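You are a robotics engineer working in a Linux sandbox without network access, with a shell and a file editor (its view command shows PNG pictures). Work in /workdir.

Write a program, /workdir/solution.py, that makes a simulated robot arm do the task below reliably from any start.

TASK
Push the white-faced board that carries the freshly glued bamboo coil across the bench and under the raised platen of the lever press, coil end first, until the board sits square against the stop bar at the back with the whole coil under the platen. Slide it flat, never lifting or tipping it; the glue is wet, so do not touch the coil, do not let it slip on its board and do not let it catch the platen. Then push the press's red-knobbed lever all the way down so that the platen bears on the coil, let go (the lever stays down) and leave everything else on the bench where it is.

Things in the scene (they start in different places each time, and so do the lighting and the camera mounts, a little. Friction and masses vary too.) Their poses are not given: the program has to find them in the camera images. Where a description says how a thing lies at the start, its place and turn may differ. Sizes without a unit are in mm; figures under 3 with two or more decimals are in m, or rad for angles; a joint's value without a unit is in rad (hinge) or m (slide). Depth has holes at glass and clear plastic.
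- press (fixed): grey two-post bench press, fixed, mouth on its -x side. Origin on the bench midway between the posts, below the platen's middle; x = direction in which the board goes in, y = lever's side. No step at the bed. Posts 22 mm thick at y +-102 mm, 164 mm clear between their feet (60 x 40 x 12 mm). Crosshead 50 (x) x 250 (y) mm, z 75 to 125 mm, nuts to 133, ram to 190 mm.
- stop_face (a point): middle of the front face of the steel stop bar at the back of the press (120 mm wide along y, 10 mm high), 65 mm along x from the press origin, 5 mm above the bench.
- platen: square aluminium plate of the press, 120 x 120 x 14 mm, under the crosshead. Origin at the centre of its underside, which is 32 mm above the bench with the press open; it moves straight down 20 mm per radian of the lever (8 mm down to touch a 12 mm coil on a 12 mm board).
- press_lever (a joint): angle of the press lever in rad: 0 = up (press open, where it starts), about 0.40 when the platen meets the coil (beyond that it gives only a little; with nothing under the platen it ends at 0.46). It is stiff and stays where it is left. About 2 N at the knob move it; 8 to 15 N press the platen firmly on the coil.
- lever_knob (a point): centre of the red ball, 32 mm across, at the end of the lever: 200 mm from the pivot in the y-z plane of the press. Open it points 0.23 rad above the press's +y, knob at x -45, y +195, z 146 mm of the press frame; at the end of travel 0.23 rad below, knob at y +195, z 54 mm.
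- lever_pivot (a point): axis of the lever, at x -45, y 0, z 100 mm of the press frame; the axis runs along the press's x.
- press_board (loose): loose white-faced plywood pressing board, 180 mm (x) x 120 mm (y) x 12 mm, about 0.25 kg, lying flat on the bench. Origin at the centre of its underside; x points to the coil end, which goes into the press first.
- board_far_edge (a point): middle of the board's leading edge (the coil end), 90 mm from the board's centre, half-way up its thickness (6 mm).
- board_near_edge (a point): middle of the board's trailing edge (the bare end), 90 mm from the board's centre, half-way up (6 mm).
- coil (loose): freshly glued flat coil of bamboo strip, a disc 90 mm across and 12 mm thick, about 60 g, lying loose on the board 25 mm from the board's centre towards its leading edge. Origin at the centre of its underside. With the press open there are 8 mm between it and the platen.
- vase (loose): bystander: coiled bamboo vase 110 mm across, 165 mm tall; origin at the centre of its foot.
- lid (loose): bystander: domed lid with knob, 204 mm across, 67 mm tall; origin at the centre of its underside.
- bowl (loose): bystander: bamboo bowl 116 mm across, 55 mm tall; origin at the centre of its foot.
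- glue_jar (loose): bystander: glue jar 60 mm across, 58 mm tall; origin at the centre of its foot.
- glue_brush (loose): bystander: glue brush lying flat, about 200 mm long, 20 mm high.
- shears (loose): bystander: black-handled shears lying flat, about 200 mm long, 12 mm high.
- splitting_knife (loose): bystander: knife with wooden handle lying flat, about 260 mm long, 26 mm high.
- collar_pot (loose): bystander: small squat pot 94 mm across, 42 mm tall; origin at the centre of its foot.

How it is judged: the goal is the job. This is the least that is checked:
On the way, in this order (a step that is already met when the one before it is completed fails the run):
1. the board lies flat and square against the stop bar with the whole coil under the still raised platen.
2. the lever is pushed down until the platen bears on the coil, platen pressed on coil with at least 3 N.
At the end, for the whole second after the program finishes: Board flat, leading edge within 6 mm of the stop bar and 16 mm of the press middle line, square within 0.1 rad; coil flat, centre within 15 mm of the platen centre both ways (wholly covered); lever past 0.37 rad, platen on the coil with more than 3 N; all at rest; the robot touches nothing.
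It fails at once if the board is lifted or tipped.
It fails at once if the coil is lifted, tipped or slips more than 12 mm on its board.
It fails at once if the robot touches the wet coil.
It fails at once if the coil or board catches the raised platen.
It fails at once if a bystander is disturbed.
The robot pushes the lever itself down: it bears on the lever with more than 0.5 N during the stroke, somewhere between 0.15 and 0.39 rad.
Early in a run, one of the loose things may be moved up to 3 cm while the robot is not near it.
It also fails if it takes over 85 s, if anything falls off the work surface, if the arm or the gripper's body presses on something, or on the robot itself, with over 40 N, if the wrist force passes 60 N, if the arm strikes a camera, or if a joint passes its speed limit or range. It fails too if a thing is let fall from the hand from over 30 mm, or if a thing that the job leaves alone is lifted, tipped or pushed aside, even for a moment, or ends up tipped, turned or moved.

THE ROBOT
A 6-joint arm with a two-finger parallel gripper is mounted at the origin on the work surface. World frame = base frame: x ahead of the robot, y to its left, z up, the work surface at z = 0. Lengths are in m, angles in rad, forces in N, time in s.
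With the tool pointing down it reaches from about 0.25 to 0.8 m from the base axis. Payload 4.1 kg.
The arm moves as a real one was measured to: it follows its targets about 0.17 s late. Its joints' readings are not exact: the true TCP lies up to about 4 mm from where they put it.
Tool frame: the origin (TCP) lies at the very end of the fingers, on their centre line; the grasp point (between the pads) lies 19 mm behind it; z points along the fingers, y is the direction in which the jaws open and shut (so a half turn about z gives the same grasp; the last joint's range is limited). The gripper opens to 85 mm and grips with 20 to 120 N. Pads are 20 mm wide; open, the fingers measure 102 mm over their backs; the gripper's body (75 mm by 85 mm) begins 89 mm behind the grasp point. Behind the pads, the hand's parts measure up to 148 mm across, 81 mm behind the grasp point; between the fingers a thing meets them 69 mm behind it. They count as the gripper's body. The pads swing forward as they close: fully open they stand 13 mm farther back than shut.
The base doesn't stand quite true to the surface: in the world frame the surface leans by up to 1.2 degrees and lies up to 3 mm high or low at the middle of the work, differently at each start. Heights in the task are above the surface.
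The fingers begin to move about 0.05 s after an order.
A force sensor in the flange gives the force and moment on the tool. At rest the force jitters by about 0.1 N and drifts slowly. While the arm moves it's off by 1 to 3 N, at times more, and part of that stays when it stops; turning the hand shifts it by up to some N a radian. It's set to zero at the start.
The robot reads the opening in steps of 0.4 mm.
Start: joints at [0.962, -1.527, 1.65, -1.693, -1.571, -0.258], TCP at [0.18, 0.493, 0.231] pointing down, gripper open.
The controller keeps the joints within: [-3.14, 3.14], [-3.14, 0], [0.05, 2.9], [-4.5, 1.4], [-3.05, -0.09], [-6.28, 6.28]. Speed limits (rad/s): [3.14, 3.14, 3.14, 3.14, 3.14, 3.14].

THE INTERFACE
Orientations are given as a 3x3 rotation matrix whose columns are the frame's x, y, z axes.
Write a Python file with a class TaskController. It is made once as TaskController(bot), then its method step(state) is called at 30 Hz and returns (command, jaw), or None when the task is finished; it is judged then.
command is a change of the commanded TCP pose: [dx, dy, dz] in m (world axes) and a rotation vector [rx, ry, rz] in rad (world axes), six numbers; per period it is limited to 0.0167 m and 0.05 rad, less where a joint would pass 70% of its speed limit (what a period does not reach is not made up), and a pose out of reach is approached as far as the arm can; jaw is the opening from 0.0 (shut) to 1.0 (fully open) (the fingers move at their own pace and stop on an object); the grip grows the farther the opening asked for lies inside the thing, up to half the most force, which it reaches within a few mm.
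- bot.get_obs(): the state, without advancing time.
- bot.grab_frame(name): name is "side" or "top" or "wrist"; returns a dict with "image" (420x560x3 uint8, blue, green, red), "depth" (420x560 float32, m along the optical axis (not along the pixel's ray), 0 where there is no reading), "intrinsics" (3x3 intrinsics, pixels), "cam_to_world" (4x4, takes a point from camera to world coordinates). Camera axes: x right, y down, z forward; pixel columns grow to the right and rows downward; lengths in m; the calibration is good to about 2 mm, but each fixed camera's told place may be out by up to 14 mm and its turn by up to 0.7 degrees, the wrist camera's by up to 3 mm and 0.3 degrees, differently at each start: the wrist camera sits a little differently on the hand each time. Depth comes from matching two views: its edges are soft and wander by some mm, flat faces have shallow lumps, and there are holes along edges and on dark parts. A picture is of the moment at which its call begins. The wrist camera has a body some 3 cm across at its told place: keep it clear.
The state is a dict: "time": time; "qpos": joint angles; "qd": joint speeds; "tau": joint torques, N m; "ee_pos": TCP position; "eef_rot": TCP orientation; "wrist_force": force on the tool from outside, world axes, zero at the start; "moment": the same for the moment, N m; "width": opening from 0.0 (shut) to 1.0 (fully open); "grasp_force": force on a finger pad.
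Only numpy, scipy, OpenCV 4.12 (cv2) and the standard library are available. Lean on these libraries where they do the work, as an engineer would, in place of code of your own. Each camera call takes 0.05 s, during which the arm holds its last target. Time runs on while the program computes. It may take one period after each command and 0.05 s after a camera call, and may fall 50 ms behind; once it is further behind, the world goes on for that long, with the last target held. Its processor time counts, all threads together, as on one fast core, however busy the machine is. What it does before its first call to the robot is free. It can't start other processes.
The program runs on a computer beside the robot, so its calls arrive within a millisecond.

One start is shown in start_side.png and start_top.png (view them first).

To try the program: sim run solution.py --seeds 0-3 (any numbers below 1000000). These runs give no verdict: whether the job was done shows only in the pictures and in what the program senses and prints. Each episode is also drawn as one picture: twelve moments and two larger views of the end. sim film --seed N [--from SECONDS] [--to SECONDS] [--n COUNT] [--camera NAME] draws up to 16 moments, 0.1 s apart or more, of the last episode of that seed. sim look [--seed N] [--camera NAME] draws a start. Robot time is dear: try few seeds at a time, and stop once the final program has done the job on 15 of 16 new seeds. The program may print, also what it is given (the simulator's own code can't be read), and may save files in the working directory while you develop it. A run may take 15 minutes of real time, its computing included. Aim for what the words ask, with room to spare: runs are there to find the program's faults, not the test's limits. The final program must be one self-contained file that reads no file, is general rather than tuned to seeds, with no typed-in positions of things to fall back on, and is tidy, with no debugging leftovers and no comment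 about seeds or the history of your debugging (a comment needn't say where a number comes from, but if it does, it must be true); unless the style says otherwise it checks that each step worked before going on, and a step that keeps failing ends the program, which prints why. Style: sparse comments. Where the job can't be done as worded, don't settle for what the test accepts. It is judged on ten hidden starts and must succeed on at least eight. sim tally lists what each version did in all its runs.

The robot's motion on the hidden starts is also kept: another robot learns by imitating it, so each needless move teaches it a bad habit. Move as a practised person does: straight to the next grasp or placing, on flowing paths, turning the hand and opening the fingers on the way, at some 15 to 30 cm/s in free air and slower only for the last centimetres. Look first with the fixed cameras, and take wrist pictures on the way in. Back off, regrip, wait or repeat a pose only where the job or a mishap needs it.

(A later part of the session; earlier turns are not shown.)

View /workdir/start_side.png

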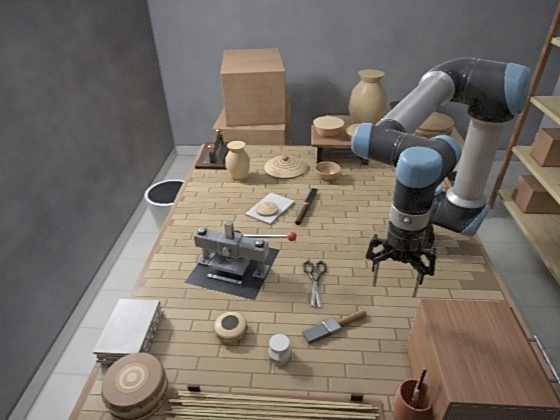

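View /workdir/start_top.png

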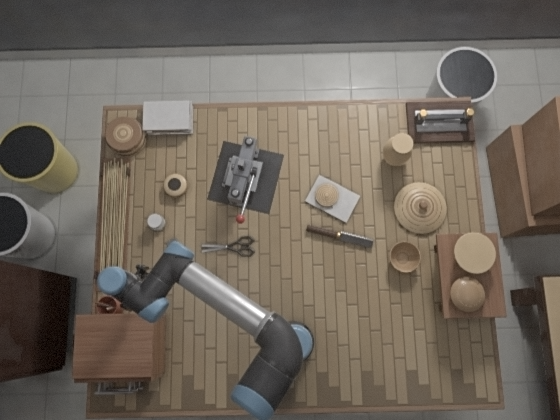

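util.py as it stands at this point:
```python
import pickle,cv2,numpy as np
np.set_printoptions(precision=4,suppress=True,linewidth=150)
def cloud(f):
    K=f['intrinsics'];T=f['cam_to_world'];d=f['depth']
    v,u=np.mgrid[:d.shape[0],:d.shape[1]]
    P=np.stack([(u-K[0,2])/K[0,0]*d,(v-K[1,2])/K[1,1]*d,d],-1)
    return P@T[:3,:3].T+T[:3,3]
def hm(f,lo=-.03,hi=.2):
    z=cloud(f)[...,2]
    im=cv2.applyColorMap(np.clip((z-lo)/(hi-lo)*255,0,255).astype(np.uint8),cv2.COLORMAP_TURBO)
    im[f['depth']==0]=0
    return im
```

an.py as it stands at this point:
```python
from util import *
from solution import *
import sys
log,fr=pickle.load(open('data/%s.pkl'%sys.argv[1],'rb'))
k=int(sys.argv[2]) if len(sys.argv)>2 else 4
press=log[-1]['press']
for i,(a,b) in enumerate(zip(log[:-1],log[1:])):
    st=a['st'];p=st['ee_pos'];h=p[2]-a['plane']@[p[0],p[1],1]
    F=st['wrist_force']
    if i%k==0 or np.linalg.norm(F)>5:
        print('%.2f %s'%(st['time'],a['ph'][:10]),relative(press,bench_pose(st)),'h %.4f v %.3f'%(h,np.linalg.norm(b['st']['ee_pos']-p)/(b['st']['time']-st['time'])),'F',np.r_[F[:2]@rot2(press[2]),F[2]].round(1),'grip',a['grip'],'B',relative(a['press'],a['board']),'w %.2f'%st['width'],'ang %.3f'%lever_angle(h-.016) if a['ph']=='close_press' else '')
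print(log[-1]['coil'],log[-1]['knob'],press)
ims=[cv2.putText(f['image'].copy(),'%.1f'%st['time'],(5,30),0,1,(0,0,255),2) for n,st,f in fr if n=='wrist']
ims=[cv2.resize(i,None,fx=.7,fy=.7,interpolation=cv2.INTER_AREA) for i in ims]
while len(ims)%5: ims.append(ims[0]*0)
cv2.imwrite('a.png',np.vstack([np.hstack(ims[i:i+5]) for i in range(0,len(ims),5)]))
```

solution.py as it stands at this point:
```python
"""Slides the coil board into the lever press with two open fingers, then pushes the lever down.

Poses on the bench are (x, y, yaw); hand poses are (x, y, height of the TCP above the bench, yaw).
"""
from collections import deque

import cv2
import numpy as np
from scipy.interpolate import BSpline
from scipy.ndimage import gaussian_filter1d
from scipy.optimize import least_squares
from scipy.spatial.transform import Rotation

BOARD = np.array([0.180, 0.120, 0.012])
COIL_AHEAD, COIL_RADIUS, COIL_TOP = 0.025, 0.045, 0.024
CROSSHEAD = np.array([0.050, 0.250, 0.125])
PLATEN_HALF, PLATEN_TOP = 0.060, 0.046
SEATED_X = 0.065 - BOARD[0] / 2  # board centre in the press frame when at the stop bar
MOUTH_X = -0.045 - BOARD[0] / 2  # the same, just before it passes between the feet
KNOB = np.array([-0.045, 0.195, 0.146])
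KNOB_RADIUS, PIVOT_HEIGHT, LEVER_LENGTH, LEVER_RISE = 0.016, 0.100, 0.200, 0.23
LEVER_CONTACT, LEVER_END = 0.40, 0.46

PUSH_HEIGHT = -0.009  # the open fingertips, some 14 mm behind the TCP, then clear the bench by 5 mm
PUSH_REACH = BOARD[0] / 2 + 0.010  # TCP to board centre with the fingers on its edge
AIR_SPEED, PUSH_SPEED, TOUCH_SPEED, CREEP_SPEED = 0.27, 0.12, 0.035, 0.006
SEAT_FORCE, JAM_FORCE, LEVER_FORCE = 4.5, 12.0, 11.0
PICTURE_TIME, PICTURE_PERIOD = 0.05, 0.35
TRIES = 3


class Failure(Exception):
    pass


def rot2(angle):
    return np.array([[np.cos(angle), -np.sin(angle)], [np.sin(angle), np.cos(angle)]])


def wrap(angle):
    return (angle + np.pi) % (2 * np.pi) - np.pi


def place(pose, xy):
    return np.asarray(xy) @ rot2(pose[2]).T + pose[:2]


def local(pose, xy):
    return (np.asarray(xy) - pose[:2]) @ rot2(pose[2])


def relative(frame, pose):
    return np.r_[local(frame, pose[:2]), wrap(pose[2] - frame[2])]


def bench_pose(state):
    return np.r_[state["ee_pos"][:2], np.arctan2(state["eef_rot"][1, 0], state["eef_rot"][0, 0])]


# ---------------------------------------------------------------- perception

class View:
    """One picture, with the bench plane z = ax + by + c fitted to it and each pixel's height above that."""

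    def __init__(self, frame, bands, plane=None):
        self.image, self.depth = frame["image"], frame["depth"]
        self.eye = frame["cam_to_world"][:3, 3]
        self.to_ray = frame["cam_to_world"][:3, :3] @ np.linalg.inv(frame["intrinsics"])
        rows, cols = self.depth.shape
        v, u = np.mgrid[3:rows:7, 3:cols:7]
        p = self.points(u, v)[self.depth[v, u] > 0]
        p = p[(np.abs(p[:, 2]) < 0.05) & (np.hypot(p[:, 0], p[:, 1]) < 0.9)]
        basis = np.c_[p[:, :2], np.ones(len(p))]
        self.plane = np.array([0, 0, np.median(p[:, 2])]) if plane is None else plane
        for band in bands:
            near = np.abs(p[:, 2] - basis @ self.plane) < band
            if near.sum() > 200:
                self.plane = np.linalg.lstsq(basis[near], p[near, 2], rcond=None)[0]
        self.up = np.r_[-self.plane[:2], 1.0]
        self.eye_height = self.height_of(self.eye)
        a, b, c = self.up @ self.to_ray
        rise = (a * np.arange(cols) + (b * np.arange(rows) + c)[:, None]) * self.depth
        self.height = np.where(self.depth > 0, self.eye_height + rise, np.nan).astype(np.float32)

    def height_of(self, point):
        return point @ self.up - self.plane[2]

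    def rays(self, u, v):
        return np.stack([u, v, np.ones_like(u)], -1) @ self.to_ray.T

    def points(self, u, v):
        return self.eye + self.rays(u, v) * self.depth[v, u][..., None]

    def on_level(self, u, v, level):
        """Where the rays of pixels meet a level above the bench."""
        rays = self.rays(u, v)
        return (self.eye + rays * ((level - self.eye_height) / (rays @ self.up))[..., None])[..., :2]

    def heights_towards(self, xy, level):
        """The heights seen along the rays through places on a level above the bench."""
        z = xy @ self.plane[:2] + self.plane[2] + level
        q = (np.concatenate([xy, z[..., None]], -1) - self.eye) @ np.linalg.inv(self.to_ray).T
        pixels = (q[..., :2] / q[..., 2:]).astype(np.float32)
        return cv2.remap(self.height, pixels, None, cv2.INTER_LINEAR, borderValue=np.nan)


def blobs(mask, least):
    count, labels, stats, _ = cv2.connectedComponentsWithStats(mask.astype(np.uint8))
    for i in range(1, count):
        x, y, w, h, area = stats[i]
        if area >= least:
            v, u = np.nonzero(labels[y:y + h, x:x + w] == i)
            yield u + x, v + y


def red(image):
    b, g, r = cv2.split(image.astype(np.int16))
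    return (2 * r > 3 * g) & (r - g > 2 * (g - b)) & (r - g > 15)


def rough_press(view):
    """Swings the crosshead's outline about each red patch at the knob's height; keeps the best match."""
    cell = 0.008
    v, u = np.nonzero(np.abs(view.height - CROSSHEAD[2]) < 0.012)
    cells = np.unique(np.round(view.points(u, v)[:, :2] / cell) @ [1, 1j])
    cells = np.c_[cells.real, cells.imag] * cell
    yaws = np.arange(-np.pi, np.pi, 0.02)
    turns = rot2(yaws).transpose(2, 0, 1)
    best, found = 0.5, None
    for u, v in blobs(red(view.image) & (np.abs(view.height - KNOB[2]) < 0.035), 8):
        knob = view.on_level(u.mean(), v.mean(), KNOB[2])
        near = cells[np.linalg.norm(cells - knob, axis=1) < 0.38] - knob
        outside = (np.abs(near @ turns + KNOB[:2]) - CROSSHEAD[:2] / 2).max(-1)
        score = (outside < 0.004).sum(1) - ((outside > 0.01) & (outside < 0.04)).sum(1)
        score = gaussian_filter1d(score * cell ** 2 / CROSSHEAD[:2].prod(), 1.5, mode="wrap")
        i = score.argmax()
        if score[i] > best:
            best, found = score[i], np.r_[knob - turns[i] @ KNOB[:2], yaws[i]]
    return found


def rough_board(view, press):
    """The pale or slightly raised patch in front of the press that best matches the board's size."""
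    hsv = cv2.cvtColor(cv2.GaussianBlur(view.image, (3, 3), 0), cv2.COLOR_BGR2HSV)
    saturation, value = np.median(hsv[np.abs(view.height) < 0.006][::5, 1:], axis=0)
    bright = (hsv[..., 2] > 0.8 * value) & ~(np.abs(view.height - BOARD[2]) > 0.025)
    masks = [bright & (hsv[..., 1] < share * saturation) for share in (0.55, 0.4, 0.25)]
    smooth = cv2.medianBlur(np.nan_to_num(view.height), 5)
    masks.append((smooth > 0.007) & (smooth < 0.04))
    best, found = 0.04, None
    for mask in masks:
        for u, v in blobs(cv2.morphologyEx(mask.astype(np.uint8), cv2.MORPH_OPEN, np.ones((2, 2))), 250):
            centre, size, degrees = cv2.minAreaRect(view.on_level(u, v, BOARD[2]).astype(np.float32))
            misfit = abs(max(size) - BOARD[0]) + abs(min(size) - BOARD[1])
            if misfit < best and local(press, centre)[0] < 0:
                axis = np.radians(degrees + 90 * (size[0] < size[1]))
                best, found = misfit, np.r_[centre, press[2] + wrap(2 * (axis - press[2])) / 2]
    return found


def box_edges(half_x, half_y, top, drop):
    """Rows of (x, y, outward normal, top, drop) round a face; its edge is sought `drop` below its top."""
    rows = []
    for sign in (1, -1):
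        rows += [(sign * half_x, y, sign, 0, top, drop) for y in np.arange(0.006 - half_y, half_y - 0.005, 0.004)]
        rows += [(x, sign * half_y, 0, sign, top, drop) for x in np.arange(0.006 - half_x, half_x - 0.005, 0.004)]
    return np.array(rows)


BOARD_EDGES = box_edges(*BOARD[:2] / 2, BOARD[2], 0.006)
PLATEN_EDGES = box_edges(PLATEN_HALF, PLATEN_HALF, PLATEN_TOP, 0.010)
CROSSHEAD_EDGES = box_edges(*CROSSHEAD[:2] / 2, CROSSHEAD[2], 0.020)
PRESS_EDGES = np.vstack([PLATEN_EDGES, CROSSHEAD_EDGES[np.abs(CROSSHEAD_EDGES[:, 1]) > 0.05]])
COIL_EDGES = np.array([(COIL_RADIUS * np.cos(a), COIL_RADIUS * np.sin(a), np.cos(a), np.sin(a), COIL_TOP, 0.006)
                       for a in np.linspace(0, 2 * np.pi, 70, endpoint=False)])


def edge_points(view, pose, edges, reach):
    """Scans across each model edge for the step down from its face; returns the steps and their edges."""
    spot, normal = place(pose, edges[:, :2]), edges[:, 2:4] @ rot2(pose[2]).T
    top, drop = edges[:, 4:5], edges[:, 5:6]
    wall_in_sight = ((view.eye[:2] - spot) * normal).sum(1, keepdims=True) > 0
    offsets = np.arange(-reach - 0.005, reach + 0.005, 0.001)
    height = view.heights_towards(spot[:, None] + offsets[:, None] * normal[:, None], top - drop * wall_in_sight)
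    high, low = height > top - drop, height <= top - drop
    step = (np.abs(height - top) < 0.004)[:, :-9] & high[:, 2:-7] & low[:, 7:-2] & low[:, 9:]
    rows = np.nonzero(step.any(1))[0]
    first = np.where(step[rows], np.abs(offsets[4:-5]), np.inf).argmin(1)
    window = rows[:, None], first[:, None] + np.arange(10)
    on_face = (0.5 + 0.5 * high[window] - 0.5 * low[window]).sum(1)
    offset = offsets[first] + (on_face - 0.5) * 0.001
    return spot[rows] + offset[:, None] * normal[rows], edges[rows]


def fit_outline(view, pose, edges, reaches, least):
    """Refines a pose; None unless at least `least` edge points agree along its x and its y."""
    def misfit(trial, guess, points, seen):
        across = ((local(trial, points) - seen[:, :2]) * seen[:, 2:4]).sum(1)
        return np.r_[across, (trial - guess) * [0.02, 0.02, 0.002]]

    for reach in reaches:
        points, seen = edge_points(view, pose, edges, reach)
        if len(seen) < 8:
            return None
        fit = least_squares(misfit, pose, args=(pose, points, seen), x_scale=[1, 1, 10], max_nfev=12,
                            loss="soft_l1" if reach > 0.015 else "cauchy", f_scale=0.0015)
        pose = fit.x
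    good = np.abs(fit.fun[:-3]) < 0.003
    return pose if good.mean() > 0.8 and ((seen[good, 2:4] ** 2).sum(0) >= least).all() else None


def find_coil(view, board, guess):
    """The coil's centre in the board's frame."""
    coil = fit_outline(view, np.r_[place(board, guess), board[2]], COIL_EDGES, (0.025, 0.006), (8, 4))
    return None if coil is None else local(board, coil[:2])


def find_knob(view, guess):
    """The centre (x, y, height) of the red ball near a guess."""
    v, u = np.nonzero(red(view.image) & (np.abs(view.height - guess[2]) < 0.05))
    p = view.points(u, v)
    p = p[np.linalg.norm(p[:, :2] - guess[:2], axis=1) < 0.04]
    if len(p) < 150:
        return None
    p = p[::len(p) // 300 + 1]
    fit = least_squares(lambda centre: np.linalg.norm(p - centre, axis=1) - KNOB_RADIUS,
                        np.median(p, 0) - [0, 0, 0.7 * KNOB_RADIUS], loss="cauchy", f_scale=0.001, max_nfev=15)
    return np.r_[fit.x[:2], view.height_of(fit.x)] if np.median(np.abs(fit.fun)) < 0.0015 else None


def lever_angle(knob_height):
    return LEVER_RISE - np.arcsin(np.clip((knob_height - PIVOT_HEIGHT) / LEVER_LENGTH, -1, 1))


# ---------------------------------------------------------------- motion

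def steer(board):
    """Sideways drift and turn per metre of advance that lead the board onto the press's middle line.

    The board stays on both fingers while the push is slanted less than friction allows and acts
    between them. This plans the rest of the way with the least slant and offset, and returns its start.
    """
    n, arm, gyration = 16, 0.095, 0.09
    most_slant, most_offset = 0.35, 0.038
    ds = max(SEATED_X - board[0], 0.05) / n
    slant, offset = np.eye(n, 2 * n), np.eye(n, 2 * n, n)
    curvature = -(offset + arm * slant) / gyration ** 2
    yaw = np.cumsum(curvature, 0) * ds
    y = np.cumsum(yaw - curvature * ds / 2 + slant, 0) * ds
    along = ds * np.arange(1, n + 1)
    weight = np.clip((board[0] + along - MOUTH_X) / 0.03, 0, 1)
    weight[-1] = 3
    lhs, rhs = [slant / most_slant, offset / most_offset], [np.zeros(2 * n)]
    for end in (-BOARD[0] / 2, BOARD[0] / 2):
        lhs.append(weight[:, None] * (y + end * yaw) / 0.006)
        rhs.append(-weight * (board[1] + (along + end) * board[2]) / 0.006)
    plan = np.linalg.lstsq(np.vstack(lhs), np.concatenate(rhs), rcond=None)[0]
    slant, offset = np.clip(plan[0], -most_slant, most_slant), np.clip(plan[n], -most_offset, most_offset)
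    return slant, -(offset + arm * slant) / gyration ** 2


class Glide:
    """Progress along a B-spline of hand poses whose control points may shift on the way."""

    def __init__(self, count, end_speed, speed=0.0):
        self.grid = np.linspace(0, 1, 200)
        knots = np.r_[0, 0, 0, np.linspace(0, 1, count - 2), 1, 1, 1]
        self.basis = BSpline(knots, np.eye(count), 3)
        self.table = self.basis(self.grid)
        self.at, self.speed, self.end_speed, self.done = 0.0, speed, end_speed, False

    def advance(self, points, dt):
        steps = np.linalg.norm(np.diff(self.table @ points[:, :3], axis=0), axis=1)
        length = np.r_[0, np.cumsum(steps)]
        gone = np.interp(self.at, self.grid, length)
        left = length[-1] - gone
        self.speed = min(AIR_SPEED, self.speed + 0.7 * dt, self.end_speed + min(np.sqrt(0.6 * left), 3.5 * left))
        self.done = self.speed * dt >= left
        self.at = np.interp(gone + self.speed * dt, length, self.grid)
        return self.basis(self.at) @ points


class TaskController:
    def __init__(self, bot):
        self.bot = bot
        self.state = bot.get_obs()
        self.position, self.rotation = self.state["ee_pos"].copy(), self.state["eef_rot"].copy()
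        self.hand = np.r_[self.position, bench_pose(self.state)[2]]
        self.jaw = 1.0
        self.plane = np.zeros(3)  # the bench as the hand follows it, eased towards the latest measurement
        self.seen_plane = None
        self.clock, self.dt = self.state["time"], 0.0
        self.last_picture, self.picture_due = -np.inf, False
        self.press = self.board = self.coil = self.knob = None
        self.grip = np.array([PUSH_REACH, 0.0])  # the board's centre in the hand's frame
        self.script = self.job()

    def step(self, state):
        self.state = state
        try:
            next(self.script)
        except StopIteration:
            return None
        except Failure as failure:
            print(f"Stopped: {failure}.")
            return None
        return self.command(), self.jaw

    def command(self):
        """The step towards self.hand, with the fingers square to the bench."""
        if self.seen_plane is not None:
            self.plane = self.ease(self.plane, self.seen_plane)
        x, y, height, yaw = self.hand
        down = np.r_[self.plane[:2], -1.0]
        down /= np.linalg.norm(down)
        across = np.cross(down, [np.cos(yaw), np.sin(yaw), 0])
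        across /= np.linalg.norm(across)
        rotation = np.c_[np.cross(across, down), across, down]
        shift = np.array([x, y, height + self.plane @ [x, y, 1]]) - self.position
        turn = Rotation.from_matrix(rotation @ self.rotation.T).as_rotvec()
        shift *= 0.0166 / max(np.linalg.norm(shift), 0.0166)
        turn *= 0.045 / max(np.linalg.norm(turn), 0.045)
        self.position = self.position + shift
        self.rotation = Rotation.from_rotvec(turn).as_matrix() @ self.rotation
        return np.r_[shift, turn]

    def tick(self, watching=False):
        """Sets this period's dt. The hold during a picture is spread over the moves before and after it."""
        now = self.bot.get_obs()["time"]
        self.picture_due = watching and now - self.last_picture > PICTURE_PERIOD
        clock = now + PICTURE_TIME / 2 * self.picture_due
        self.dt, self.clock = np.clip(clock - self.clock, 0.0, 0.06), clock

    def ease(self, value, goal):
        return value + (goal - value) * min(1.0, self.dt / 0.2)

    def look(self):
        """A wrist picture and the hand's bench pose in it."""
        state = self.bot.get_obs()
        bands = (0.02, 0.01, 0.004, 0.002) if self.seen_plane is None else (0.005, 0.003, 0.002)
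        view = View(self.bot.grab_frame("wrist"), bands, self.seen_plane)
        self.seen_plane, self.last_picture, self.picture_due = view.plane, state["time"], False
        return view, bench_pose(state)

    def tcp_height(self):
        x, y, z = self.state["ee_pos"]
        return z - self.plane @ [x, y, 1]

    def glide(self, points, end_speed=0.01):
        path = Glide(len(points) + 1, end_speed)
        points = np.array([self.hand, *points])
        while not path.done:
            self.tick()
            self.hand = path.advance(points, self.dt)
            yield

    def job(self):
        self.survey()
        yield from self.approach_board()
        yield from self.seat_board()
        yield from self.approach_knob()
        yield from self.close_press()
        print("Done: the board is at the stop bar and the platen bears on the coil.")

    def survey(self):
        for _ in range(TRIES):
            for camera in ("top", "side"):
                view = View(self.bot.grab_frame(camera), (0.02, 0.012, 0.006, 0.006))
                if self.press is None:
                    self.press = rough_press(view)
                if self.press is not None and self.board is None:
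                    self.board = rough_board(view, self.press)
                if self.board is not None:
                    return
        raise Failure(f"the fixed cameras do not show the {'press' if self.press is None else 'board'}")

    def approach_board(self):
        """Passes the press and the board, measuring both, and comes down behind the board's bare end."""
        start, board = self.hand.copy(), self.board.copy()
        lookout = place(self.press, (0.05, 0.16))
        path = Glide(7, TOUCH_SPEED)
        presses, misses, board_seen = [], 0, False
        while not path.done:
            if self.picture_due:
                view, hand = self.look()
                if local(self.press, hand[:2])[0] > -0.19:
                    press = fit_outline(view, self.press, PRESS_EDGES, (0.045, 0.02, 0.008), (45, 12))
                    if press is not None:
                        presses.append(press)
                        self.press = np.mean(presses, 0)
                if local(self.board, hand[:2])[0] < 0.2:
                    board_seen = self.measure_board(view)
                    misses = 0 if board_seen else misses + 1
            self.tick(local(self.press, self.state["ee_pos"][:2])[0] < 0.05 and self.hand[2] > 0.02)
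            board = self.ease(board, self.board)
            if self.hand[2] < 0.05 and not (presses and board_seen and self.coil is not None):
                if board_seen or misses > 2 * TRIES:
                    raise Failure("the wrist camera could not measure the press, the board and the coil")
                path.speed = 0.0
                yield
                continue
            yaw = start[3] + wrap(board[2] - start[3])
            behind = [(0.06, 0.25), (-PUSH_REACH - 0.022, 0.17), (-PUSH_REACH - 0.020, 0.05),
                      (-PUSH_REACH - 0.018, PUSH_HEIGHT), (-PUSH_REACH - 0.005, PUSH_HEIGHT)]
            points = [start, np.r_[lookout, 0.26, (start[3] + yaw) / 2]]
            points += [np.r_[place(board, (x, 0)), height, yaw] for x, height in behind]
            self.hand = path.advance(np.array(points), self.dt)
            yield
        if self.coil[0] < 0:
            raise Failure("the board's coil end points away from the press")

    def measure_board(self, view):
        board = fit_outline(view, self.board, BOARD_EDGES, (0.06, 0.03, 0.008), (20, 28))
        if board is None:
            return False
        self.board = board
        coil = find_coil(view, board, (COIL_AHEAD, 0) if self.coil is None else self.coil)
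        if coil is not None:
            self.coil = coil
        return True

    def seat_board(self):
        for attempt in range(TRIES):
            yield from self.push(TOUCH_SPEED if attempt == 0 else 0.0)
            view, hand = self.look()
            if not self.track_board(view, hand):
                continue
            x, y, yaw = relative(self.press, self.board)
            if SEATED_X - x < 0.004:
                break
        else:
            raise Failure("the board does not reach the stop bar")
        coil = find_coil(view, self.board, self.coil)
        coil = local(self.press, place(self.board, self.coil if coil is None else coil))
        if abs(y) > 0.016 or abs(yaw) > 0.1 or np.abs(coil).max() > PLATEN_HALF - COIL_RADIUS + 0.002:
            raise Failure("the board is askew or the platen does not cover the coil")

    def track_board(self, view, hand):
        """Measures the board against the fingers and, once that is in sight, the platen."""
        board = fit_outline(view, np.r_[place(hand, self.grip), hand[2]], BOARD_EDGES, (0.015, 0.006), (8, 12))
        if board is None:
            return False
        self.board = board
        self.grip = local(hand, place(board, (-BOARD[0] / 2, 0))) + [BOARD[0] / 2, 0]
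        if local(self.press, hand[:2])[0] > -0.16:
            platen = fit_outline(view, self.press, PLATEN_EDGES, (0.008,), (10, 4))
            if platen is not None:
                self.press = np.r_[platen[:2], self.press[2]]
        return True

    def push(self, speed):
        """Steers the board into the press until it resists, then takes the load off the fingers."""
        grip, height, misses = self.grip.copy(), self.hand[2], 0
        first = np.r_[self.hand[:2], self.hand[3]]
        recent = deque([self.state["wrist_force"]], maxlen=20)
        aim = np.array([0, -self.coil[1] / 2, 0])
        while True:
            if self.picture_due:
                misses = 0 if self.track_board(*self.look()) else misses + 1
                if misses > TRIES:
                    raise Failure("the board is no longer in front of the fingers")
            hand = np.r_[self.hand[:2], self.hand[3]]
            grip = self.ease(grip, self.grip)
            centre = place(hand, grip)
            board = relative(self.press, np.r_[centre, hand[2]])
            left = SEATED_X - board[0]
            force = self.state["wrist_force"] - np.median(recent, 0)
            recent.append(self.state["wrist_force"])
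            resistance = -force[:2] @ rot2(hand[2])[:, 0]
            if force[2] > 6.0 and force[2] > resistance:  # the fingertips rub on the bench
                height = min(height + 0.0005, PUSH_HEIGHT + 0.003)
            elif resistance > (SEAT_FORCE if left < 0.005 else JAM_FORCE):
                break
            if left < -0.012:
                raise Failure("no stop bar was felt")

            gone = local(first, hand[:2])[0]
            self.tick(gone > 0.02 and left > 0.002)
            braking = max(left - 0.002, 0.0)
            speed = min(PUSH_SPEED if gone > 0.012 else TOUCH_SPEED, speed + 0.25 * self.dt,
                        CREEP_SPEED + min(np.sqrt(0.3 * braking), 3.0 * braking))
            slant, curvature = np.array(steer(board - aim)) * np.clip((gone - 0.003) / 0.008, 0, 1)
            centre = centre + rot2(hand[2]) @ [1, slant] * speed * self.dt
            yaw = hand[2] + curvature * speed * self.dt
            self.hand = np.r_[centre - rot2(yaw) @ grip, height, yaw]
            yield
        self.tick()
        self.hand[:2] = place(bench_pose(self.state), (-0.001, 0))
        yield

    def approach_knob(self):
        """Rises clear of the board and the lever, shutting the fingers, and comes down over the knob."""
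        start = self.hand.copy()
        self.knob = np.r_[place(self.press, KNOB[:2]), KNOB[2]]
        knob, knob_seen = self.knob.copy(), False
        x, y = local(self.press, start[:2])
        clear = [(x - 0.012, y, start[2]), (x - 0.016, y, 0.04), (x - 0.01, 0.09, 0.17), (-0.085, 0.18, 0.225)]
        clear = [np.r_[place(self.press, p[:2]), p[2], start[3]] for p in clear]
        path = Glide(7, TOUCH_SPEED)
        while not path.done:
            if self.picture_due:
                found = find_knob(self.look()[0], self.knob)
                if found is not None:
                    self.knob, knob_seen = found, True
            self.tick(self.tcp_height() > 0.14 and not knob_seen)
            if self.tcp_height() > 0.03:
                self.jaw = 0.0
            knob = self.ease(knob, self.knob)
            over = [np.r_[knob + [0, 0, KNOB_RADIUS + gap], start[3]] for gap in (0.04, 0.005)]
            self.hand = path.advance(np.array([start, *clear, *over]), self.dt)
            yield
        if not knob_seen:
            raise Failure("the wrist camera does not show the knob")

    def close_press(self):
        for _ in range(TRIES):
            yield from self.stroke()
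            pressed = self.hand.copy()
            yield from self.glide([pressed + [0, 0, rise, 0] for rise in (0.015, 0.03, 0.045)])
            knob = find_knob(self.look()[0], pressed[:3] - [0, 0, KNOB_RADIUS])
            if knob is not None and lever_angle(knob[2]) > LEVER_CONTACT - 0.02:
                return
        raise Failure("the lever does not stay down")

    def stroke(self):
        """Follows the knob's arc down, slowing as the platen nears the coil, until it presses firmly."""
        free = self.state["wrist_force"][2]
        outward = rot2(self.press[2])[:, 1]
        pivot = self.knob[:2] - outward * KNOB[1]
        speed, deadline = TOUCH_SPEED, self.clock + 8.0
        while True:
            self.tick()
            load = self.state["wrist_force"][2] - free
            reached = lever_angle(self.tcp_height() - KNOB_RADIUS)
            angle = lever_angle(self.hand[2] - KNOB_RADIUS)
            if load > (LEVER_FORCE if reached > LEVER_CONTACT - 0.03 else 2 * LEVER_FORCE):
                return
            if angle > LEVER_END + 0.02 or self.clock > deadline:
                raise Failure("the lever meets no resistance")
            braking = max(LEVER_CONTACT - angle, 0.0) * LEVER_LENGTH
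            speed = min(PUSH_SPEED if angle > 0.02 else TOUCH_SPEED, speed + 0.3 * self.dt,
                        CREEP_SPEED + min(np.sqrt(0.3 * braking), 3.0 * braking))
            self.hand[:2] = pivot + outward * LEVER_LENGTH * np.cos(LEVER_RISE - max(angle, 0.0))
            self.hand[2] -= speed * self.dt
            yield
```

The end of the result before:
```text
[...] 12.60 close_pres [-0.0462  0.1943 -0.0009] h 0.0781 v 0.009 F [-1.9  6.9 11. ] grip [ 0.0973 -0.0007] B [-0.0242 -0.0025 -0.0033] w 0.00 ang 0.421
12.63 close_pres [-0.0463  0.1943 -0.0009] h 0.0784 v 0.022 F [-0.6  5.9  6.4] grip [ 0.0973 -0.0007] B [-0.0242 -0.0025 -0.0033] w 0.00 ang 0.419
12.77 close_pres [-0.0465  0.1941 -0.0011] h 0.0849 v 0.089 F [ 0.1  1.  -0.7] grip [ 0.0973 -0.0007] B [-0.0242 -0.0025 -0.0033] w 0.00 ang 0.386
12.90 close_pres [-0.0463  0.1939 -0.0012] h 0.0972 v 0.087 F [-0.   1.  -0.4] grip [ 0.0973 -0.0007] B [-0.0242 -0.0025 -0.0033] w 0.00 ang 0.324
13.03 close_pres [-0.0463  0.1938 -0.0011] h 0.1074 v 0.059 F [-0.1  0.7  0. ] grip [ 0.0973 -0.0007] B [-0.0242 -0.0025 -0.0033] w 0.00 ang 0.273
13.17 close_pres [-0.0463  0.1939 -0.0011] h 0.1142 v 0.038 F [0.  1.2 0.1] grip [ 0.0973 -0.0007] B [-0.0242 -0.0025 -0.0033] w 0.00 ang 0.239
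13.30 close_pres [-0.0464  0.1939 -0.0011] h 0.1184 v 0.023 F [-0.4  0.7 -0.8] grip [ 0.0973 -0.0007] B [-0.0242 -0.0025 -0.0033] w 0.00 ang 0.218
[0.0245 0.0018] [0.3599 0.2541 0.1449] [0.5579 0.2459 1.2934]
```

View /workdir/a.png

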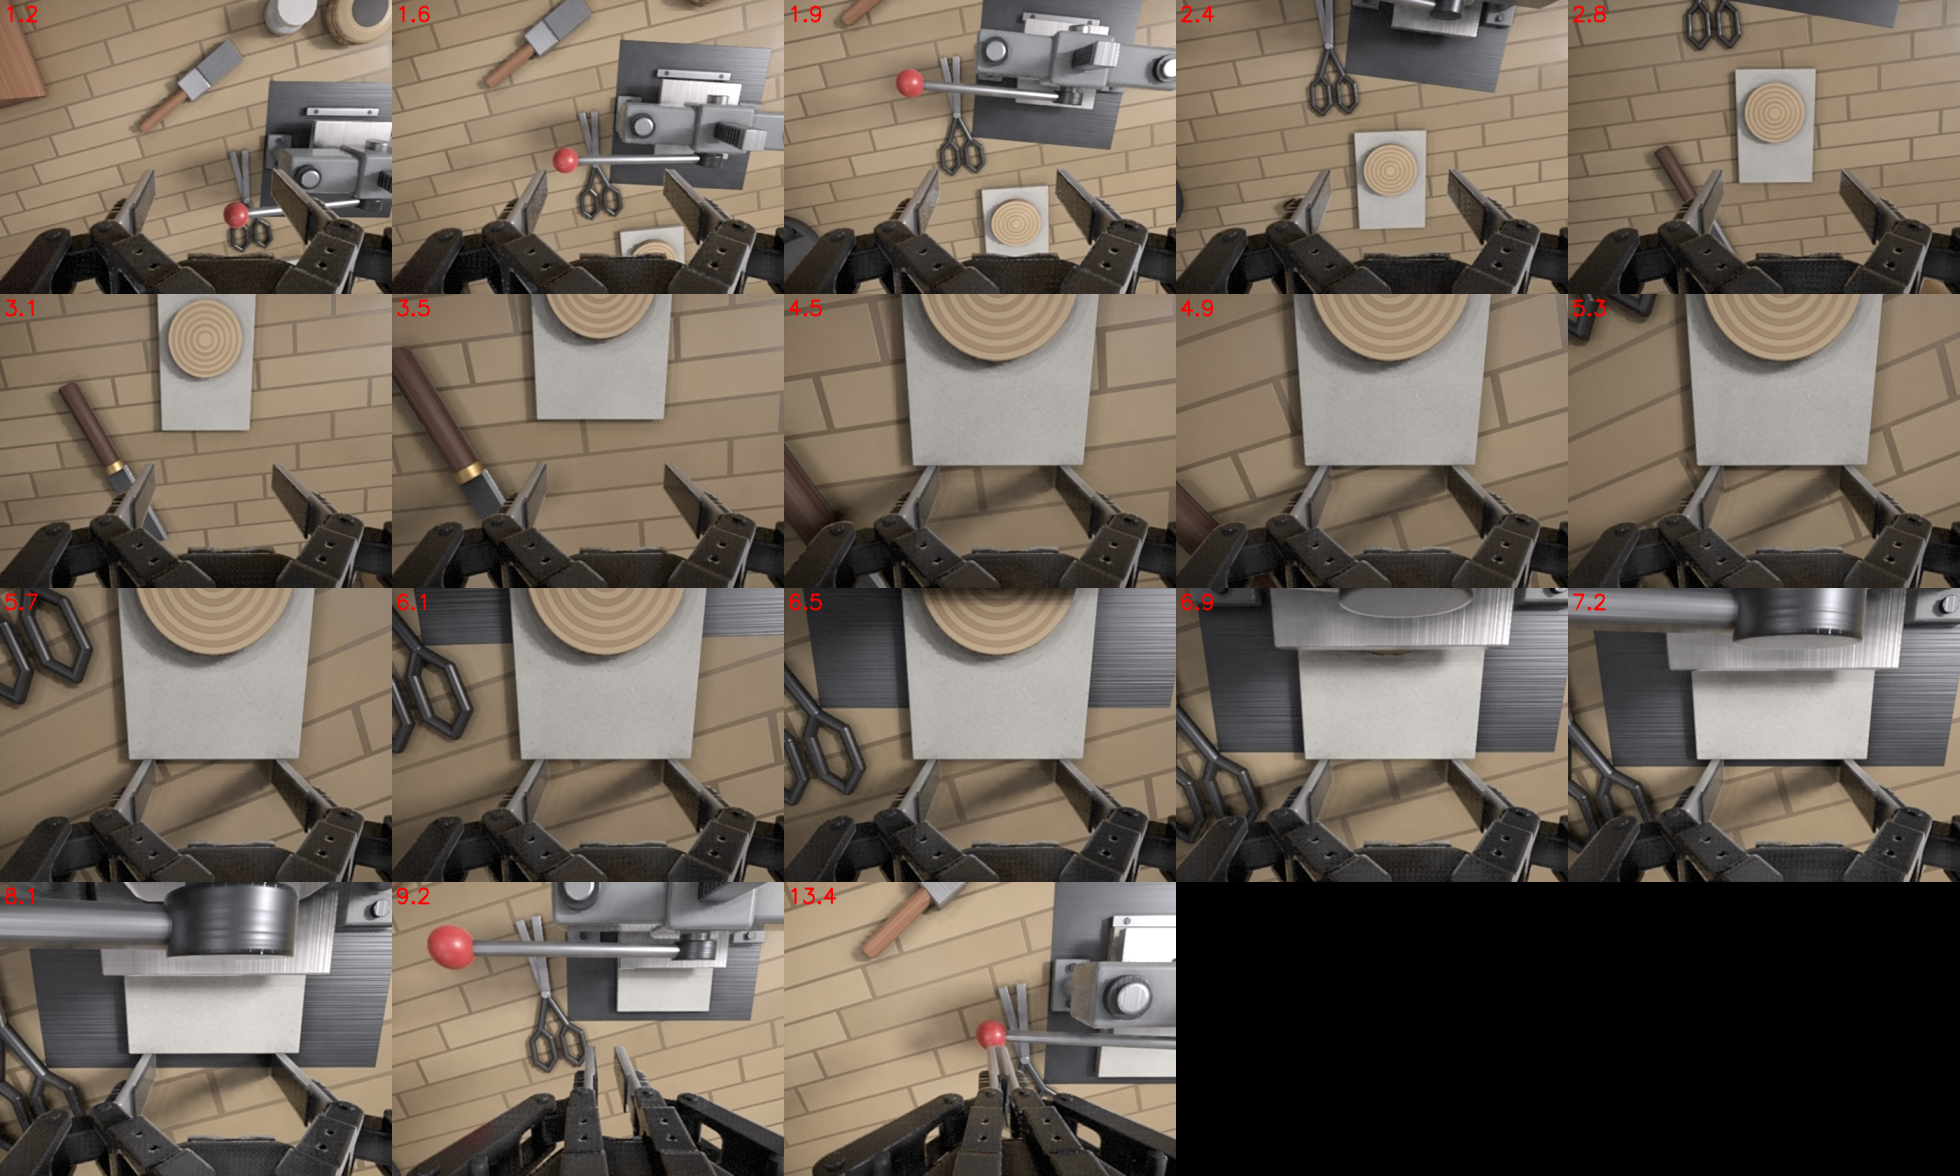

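```bash
cd /workdir; cat > summ.py <<'E'
from util import *
from solution import *
import sys,re
txt=open(sys.argv[1]).read()
tiles=[]
for seed,blk in re.findall(r'seed (\d+): (.*?r\d{5})',txt,re.S):
    name=blk[-6:];log,fr=pickle.load(open('data/%s.pkl'%name,'rb'))
    L=log[-1];press=L['press']
    push=[a for a in log if a['ph']=='seat_board']
    if not push: print(seed,blk);continue
    b0=push[0]['board'];obs=[];tip=[];coils=[];dth=[]
    for n,st,f in fr:
        if n!='wrist':continue
        v=View(f,(.02,.01,.004,.002) if st['time']<push[0]['st']['time'] else (.005,.003,.002),None if st['time']<push[0]['st']['time'] else L['plane'])
        if 2.2<st['time']<push[0]['st']['time'] or (st['time']<2.2 and local(press,st['ee_pos'][:2])[0]<-.05):
            m=cv2.erode(((v.height>.004)&(v.height<.035)).astype(np.uint8),np.ones((2,2)))
            w,u=np.nonzero(m);P=v.points(u,w)[:,:2];q=local(press,P)
            bb=fit_outline(v,b0,BOARD_EDGES,(.05,.02,.008),(5,5));bb=b0 if bb is None else bb
            keep=((np.abs(local(bb,P))-BOARD[:2]/2).max(1)>.006)&~((np.abs(q[:,0])<.09)&(np.abs(q[:,1])<.14))&(q[:,0]<0)
            Q=q[keep];
            obs.append(Q[::3])
        elif push[0]['st']['time']<st['time']<push[-1]['st']['time']:
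            h=bench_pose(st);b=fit_outline(v,np.r_[place(h,[.1,0]),h[2]],BOARD_EDGES,(.015,.006),(8,12))
            if b is not None:
                dth.append(b[2]-h[2]);c=find_coil(v,b,push[0]['coil'])
                if c is not None: coils.append(np.linalg.norm(c-push[0]['coil']))
    obs=np.vstack(obs)
    im=np.zeros((400,600,3),np.uint8);px=lambda p:np.round(np.asarray(p)*[1000,-1000]+[560,220]).astype(np.int32)
    g=px(obs);g=g[(g>=0).all(1)&(g[:,0]<600)&(g[:,1]<400)];im[g[:,1],g[:,0]]=(0,0,255)
    def dist(pose,c,half): return np.linalg.norm(np.maximum(np.abs(local(pose,obs)-c)-half,0),axis=1).min()
    cf=cb=1;mouth=0
    for i,a in enumerate(log):
        st=a['st'];p=st['ee_pos'];h=p[2]-a['plane']@[p[0],p[1],1]
        if h<.02 and a['ph'] in('approach_board','seat_board'):
            H=relative(press,bench_pose(st));cf=min(cf,dist(H,[0,0],[.011,.052]))
            for s in(-1,1): cv2.circle(im,tuple(px(place(H,[0,s*.05])).tolist()),2,(0,255,0))
            if a['ph']=='seat_board':
                B=np.r_[place(H,a['grip']),H[2]];cb=min(cb,dist(B,[0,0],BOARD[:2]/2))
                if B[0]>-.12:mouth=max(mouth,abs(B[1]+.09*B[2]))
                if i%10==0: cv2.polylines(im,[px(place(B,np.array([[1,1],[1,-1],[-1,-1],[-1,1]])*BOARD[:2]/2))],True,(200,200,200))
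    cv2.putText(im,seed,(5,25),0,1,(255,255,0));tiles.append(im)
    gy=[a['grip'][1] for a in push]
    n,st,f=fr[-1];k=find_knob(View(f,(.005,.003,.002),L['plane']),np.r_[L['knob'][:2],.066])
    Fz=max(a['st']['wrist_force'][2] for a in log if a['ph']=='close_press') if L['knob'] is not None else 0
    print(seed,name,'OK' if 'Done' in blk else blk,'T%.1f'%L['st']['time'],'b0',relative(press,b0).round(3),'moved %.3f'%np.linalg.norm(local(press,b0[:2])-local(log[0]['press'],log[0]['board'][:2])),'coil',push[0]['coil'].round(3),'end',relative(press,L['board']).round(4),
      'slip %.1f dth %.3f coilslip %.1f mouth %.1f clr f%.0f b%.0f'%(np.ptp(gy)*1e3,np.abs(dth).max(),max(coils+[0])*1e3,mouth*1e3,cf*1e3,cb*1e3),'lever %.3f F%.1f'%(lever_angle(k[2]) if k is not None else -1,Fz),re.findall(r"wrist_N': ([\d.]+)",blk))
while len(tiles)%3:tiles.append(tiles[0]*0)
cv2.imwrite('a.png',np.vstack([np.hstack(tiles[i:i+3]) for i in range(0,len(tiles),3)]))
E
sim run dev.py --seeds 0-8 > o1.txt; grep -v drawn o1.txt | head -8; python3 summ.py o1.txt; sim tally | tail -3
```

View /workdir/a.png

```text
seed 0: ran (14.72 s)
  peaks (forces smoothed over 0.04 s; joint_speed as a share of its limit): {'wrist_N': 14.59, 'joint_speed': 0.24}
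  printed:
    Done: the board is at the stop bar and the platen bears on the coil.
    r74633
seed 1: ran (14.88 s)
  peaks (forces smoothed over 0.04 s; joint_speed as a share of its limit): {'wrist_N': 13.98, 'joint_speed': 0.22}
  printed:
0 r74633 OK T13.4 b0 [-0.303  0.022  0.163] moved 0.003 coil [0.025 0.002] end [-0.0242 -0.0025 -0.0033] slip 0.8 dth 0.004 coilslip 1.1 mouth 3.0 clr f43 b7 lever 0.407 F13.5 ['14.59']
1 r80329 OK T13.5 b0 [-0.338 -0.013 -0.059] moved 0.004 coil [0.014 0.001] end [-0.0249 -0.0008  0.008 ] slip 0.8 dth 0.013 coilslip 0.4 mouth 2.0 clr f26 b54 lever 0.407 F13.3 ['13.98']
2 r57757 OK T13.7 b0 [-0.318  0.009 -0.315] moved 0.007 coil [0.023 0.001] end [-0.0243 -0.0023 -0.0105] slip 2.0 dth 0.005 coilslip 0.8 mouth 2.8 clr f27 b44 lever 0.407 F14.3 ['15.61']
3 r36462 OK T13.9 b0 [-0.354 -0.013 -0.238] moved 0.000 coil [ 0.025 -0.001] end [-0.0245  0.0002  0.0016] slip 1.4 dth 0.002 coilslip 0.3 mouth 0.5 clr f33 b49 lever 0.406 F12.2 ['13.96']
4 r73200 OK T13.5 b0 [-0.318 -0.016 -0.223] moved 0.004 coil [0.026 0.   ] end [-0.0244 -0.0017  0.0012] slip 1.1 dth 0.012 coilslip 1.3 mouth 3.6 clr f91 b84 lever 0.409 F14.1 ['15.04']
5 r61385 OK T13.6 b0 [-0.356 -0.016 -0.32 ] moved 0.002 coil [0.022 0.002] end [-0.0242 -0.0029 -0.0081] slip 1.3 dth 0.006 coilslip 0.4 mouth 3.8 clr f0 b0 lever 0.406 F14.0 ['14.8']
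6 r13320 OK T13.6 b0 [-0.291  0.003 -0.117] moved 0.005 coil [ 0.025 -0.002] end [-0.0248 -0.0013 -0.0015] slip 0.8 dth 0.005 coilslip 0.7 mouth 2.5 clr f11 b38 lever 0.407 F13.9 ['15.07']
7 r22380 OK T14.0 b0 [-0.34   0.018  0.226] moved 0.001 coil [ 0.026 -0.   ] end [-0.024  -0.0017  0.0016] slip 0.5 dth 0.007 coilslip 1.2 mouth 3.6 clr f90 b88 lever 0.406 F14.8 ['15.6']
8 r96665 OK T13.3 b0 [-0.325 -0.004 -0.181] moved 0.004 coil [ 0.025 -0.002] end [-0.0252 -0.0004 -0.0028] slip 1.6 dth 0.003 coilslip 0.9 mouth 2.0 clr f11 b35 lever 0.406 F14.1 ['15.56']
version 3, exp1.py: 3 runs, on seeds 0-2; peak wrist force 34 N, highest fall 0 mm, largest shift of a thing to be left alone 0 mm
version 4, dev.py: 10 runs, on seeds 0-8; peak wrist force 16 N, highest fall 0 mm, largest shift of a thing to be left alone 0 mm
The program as it stands hasn't run.
```

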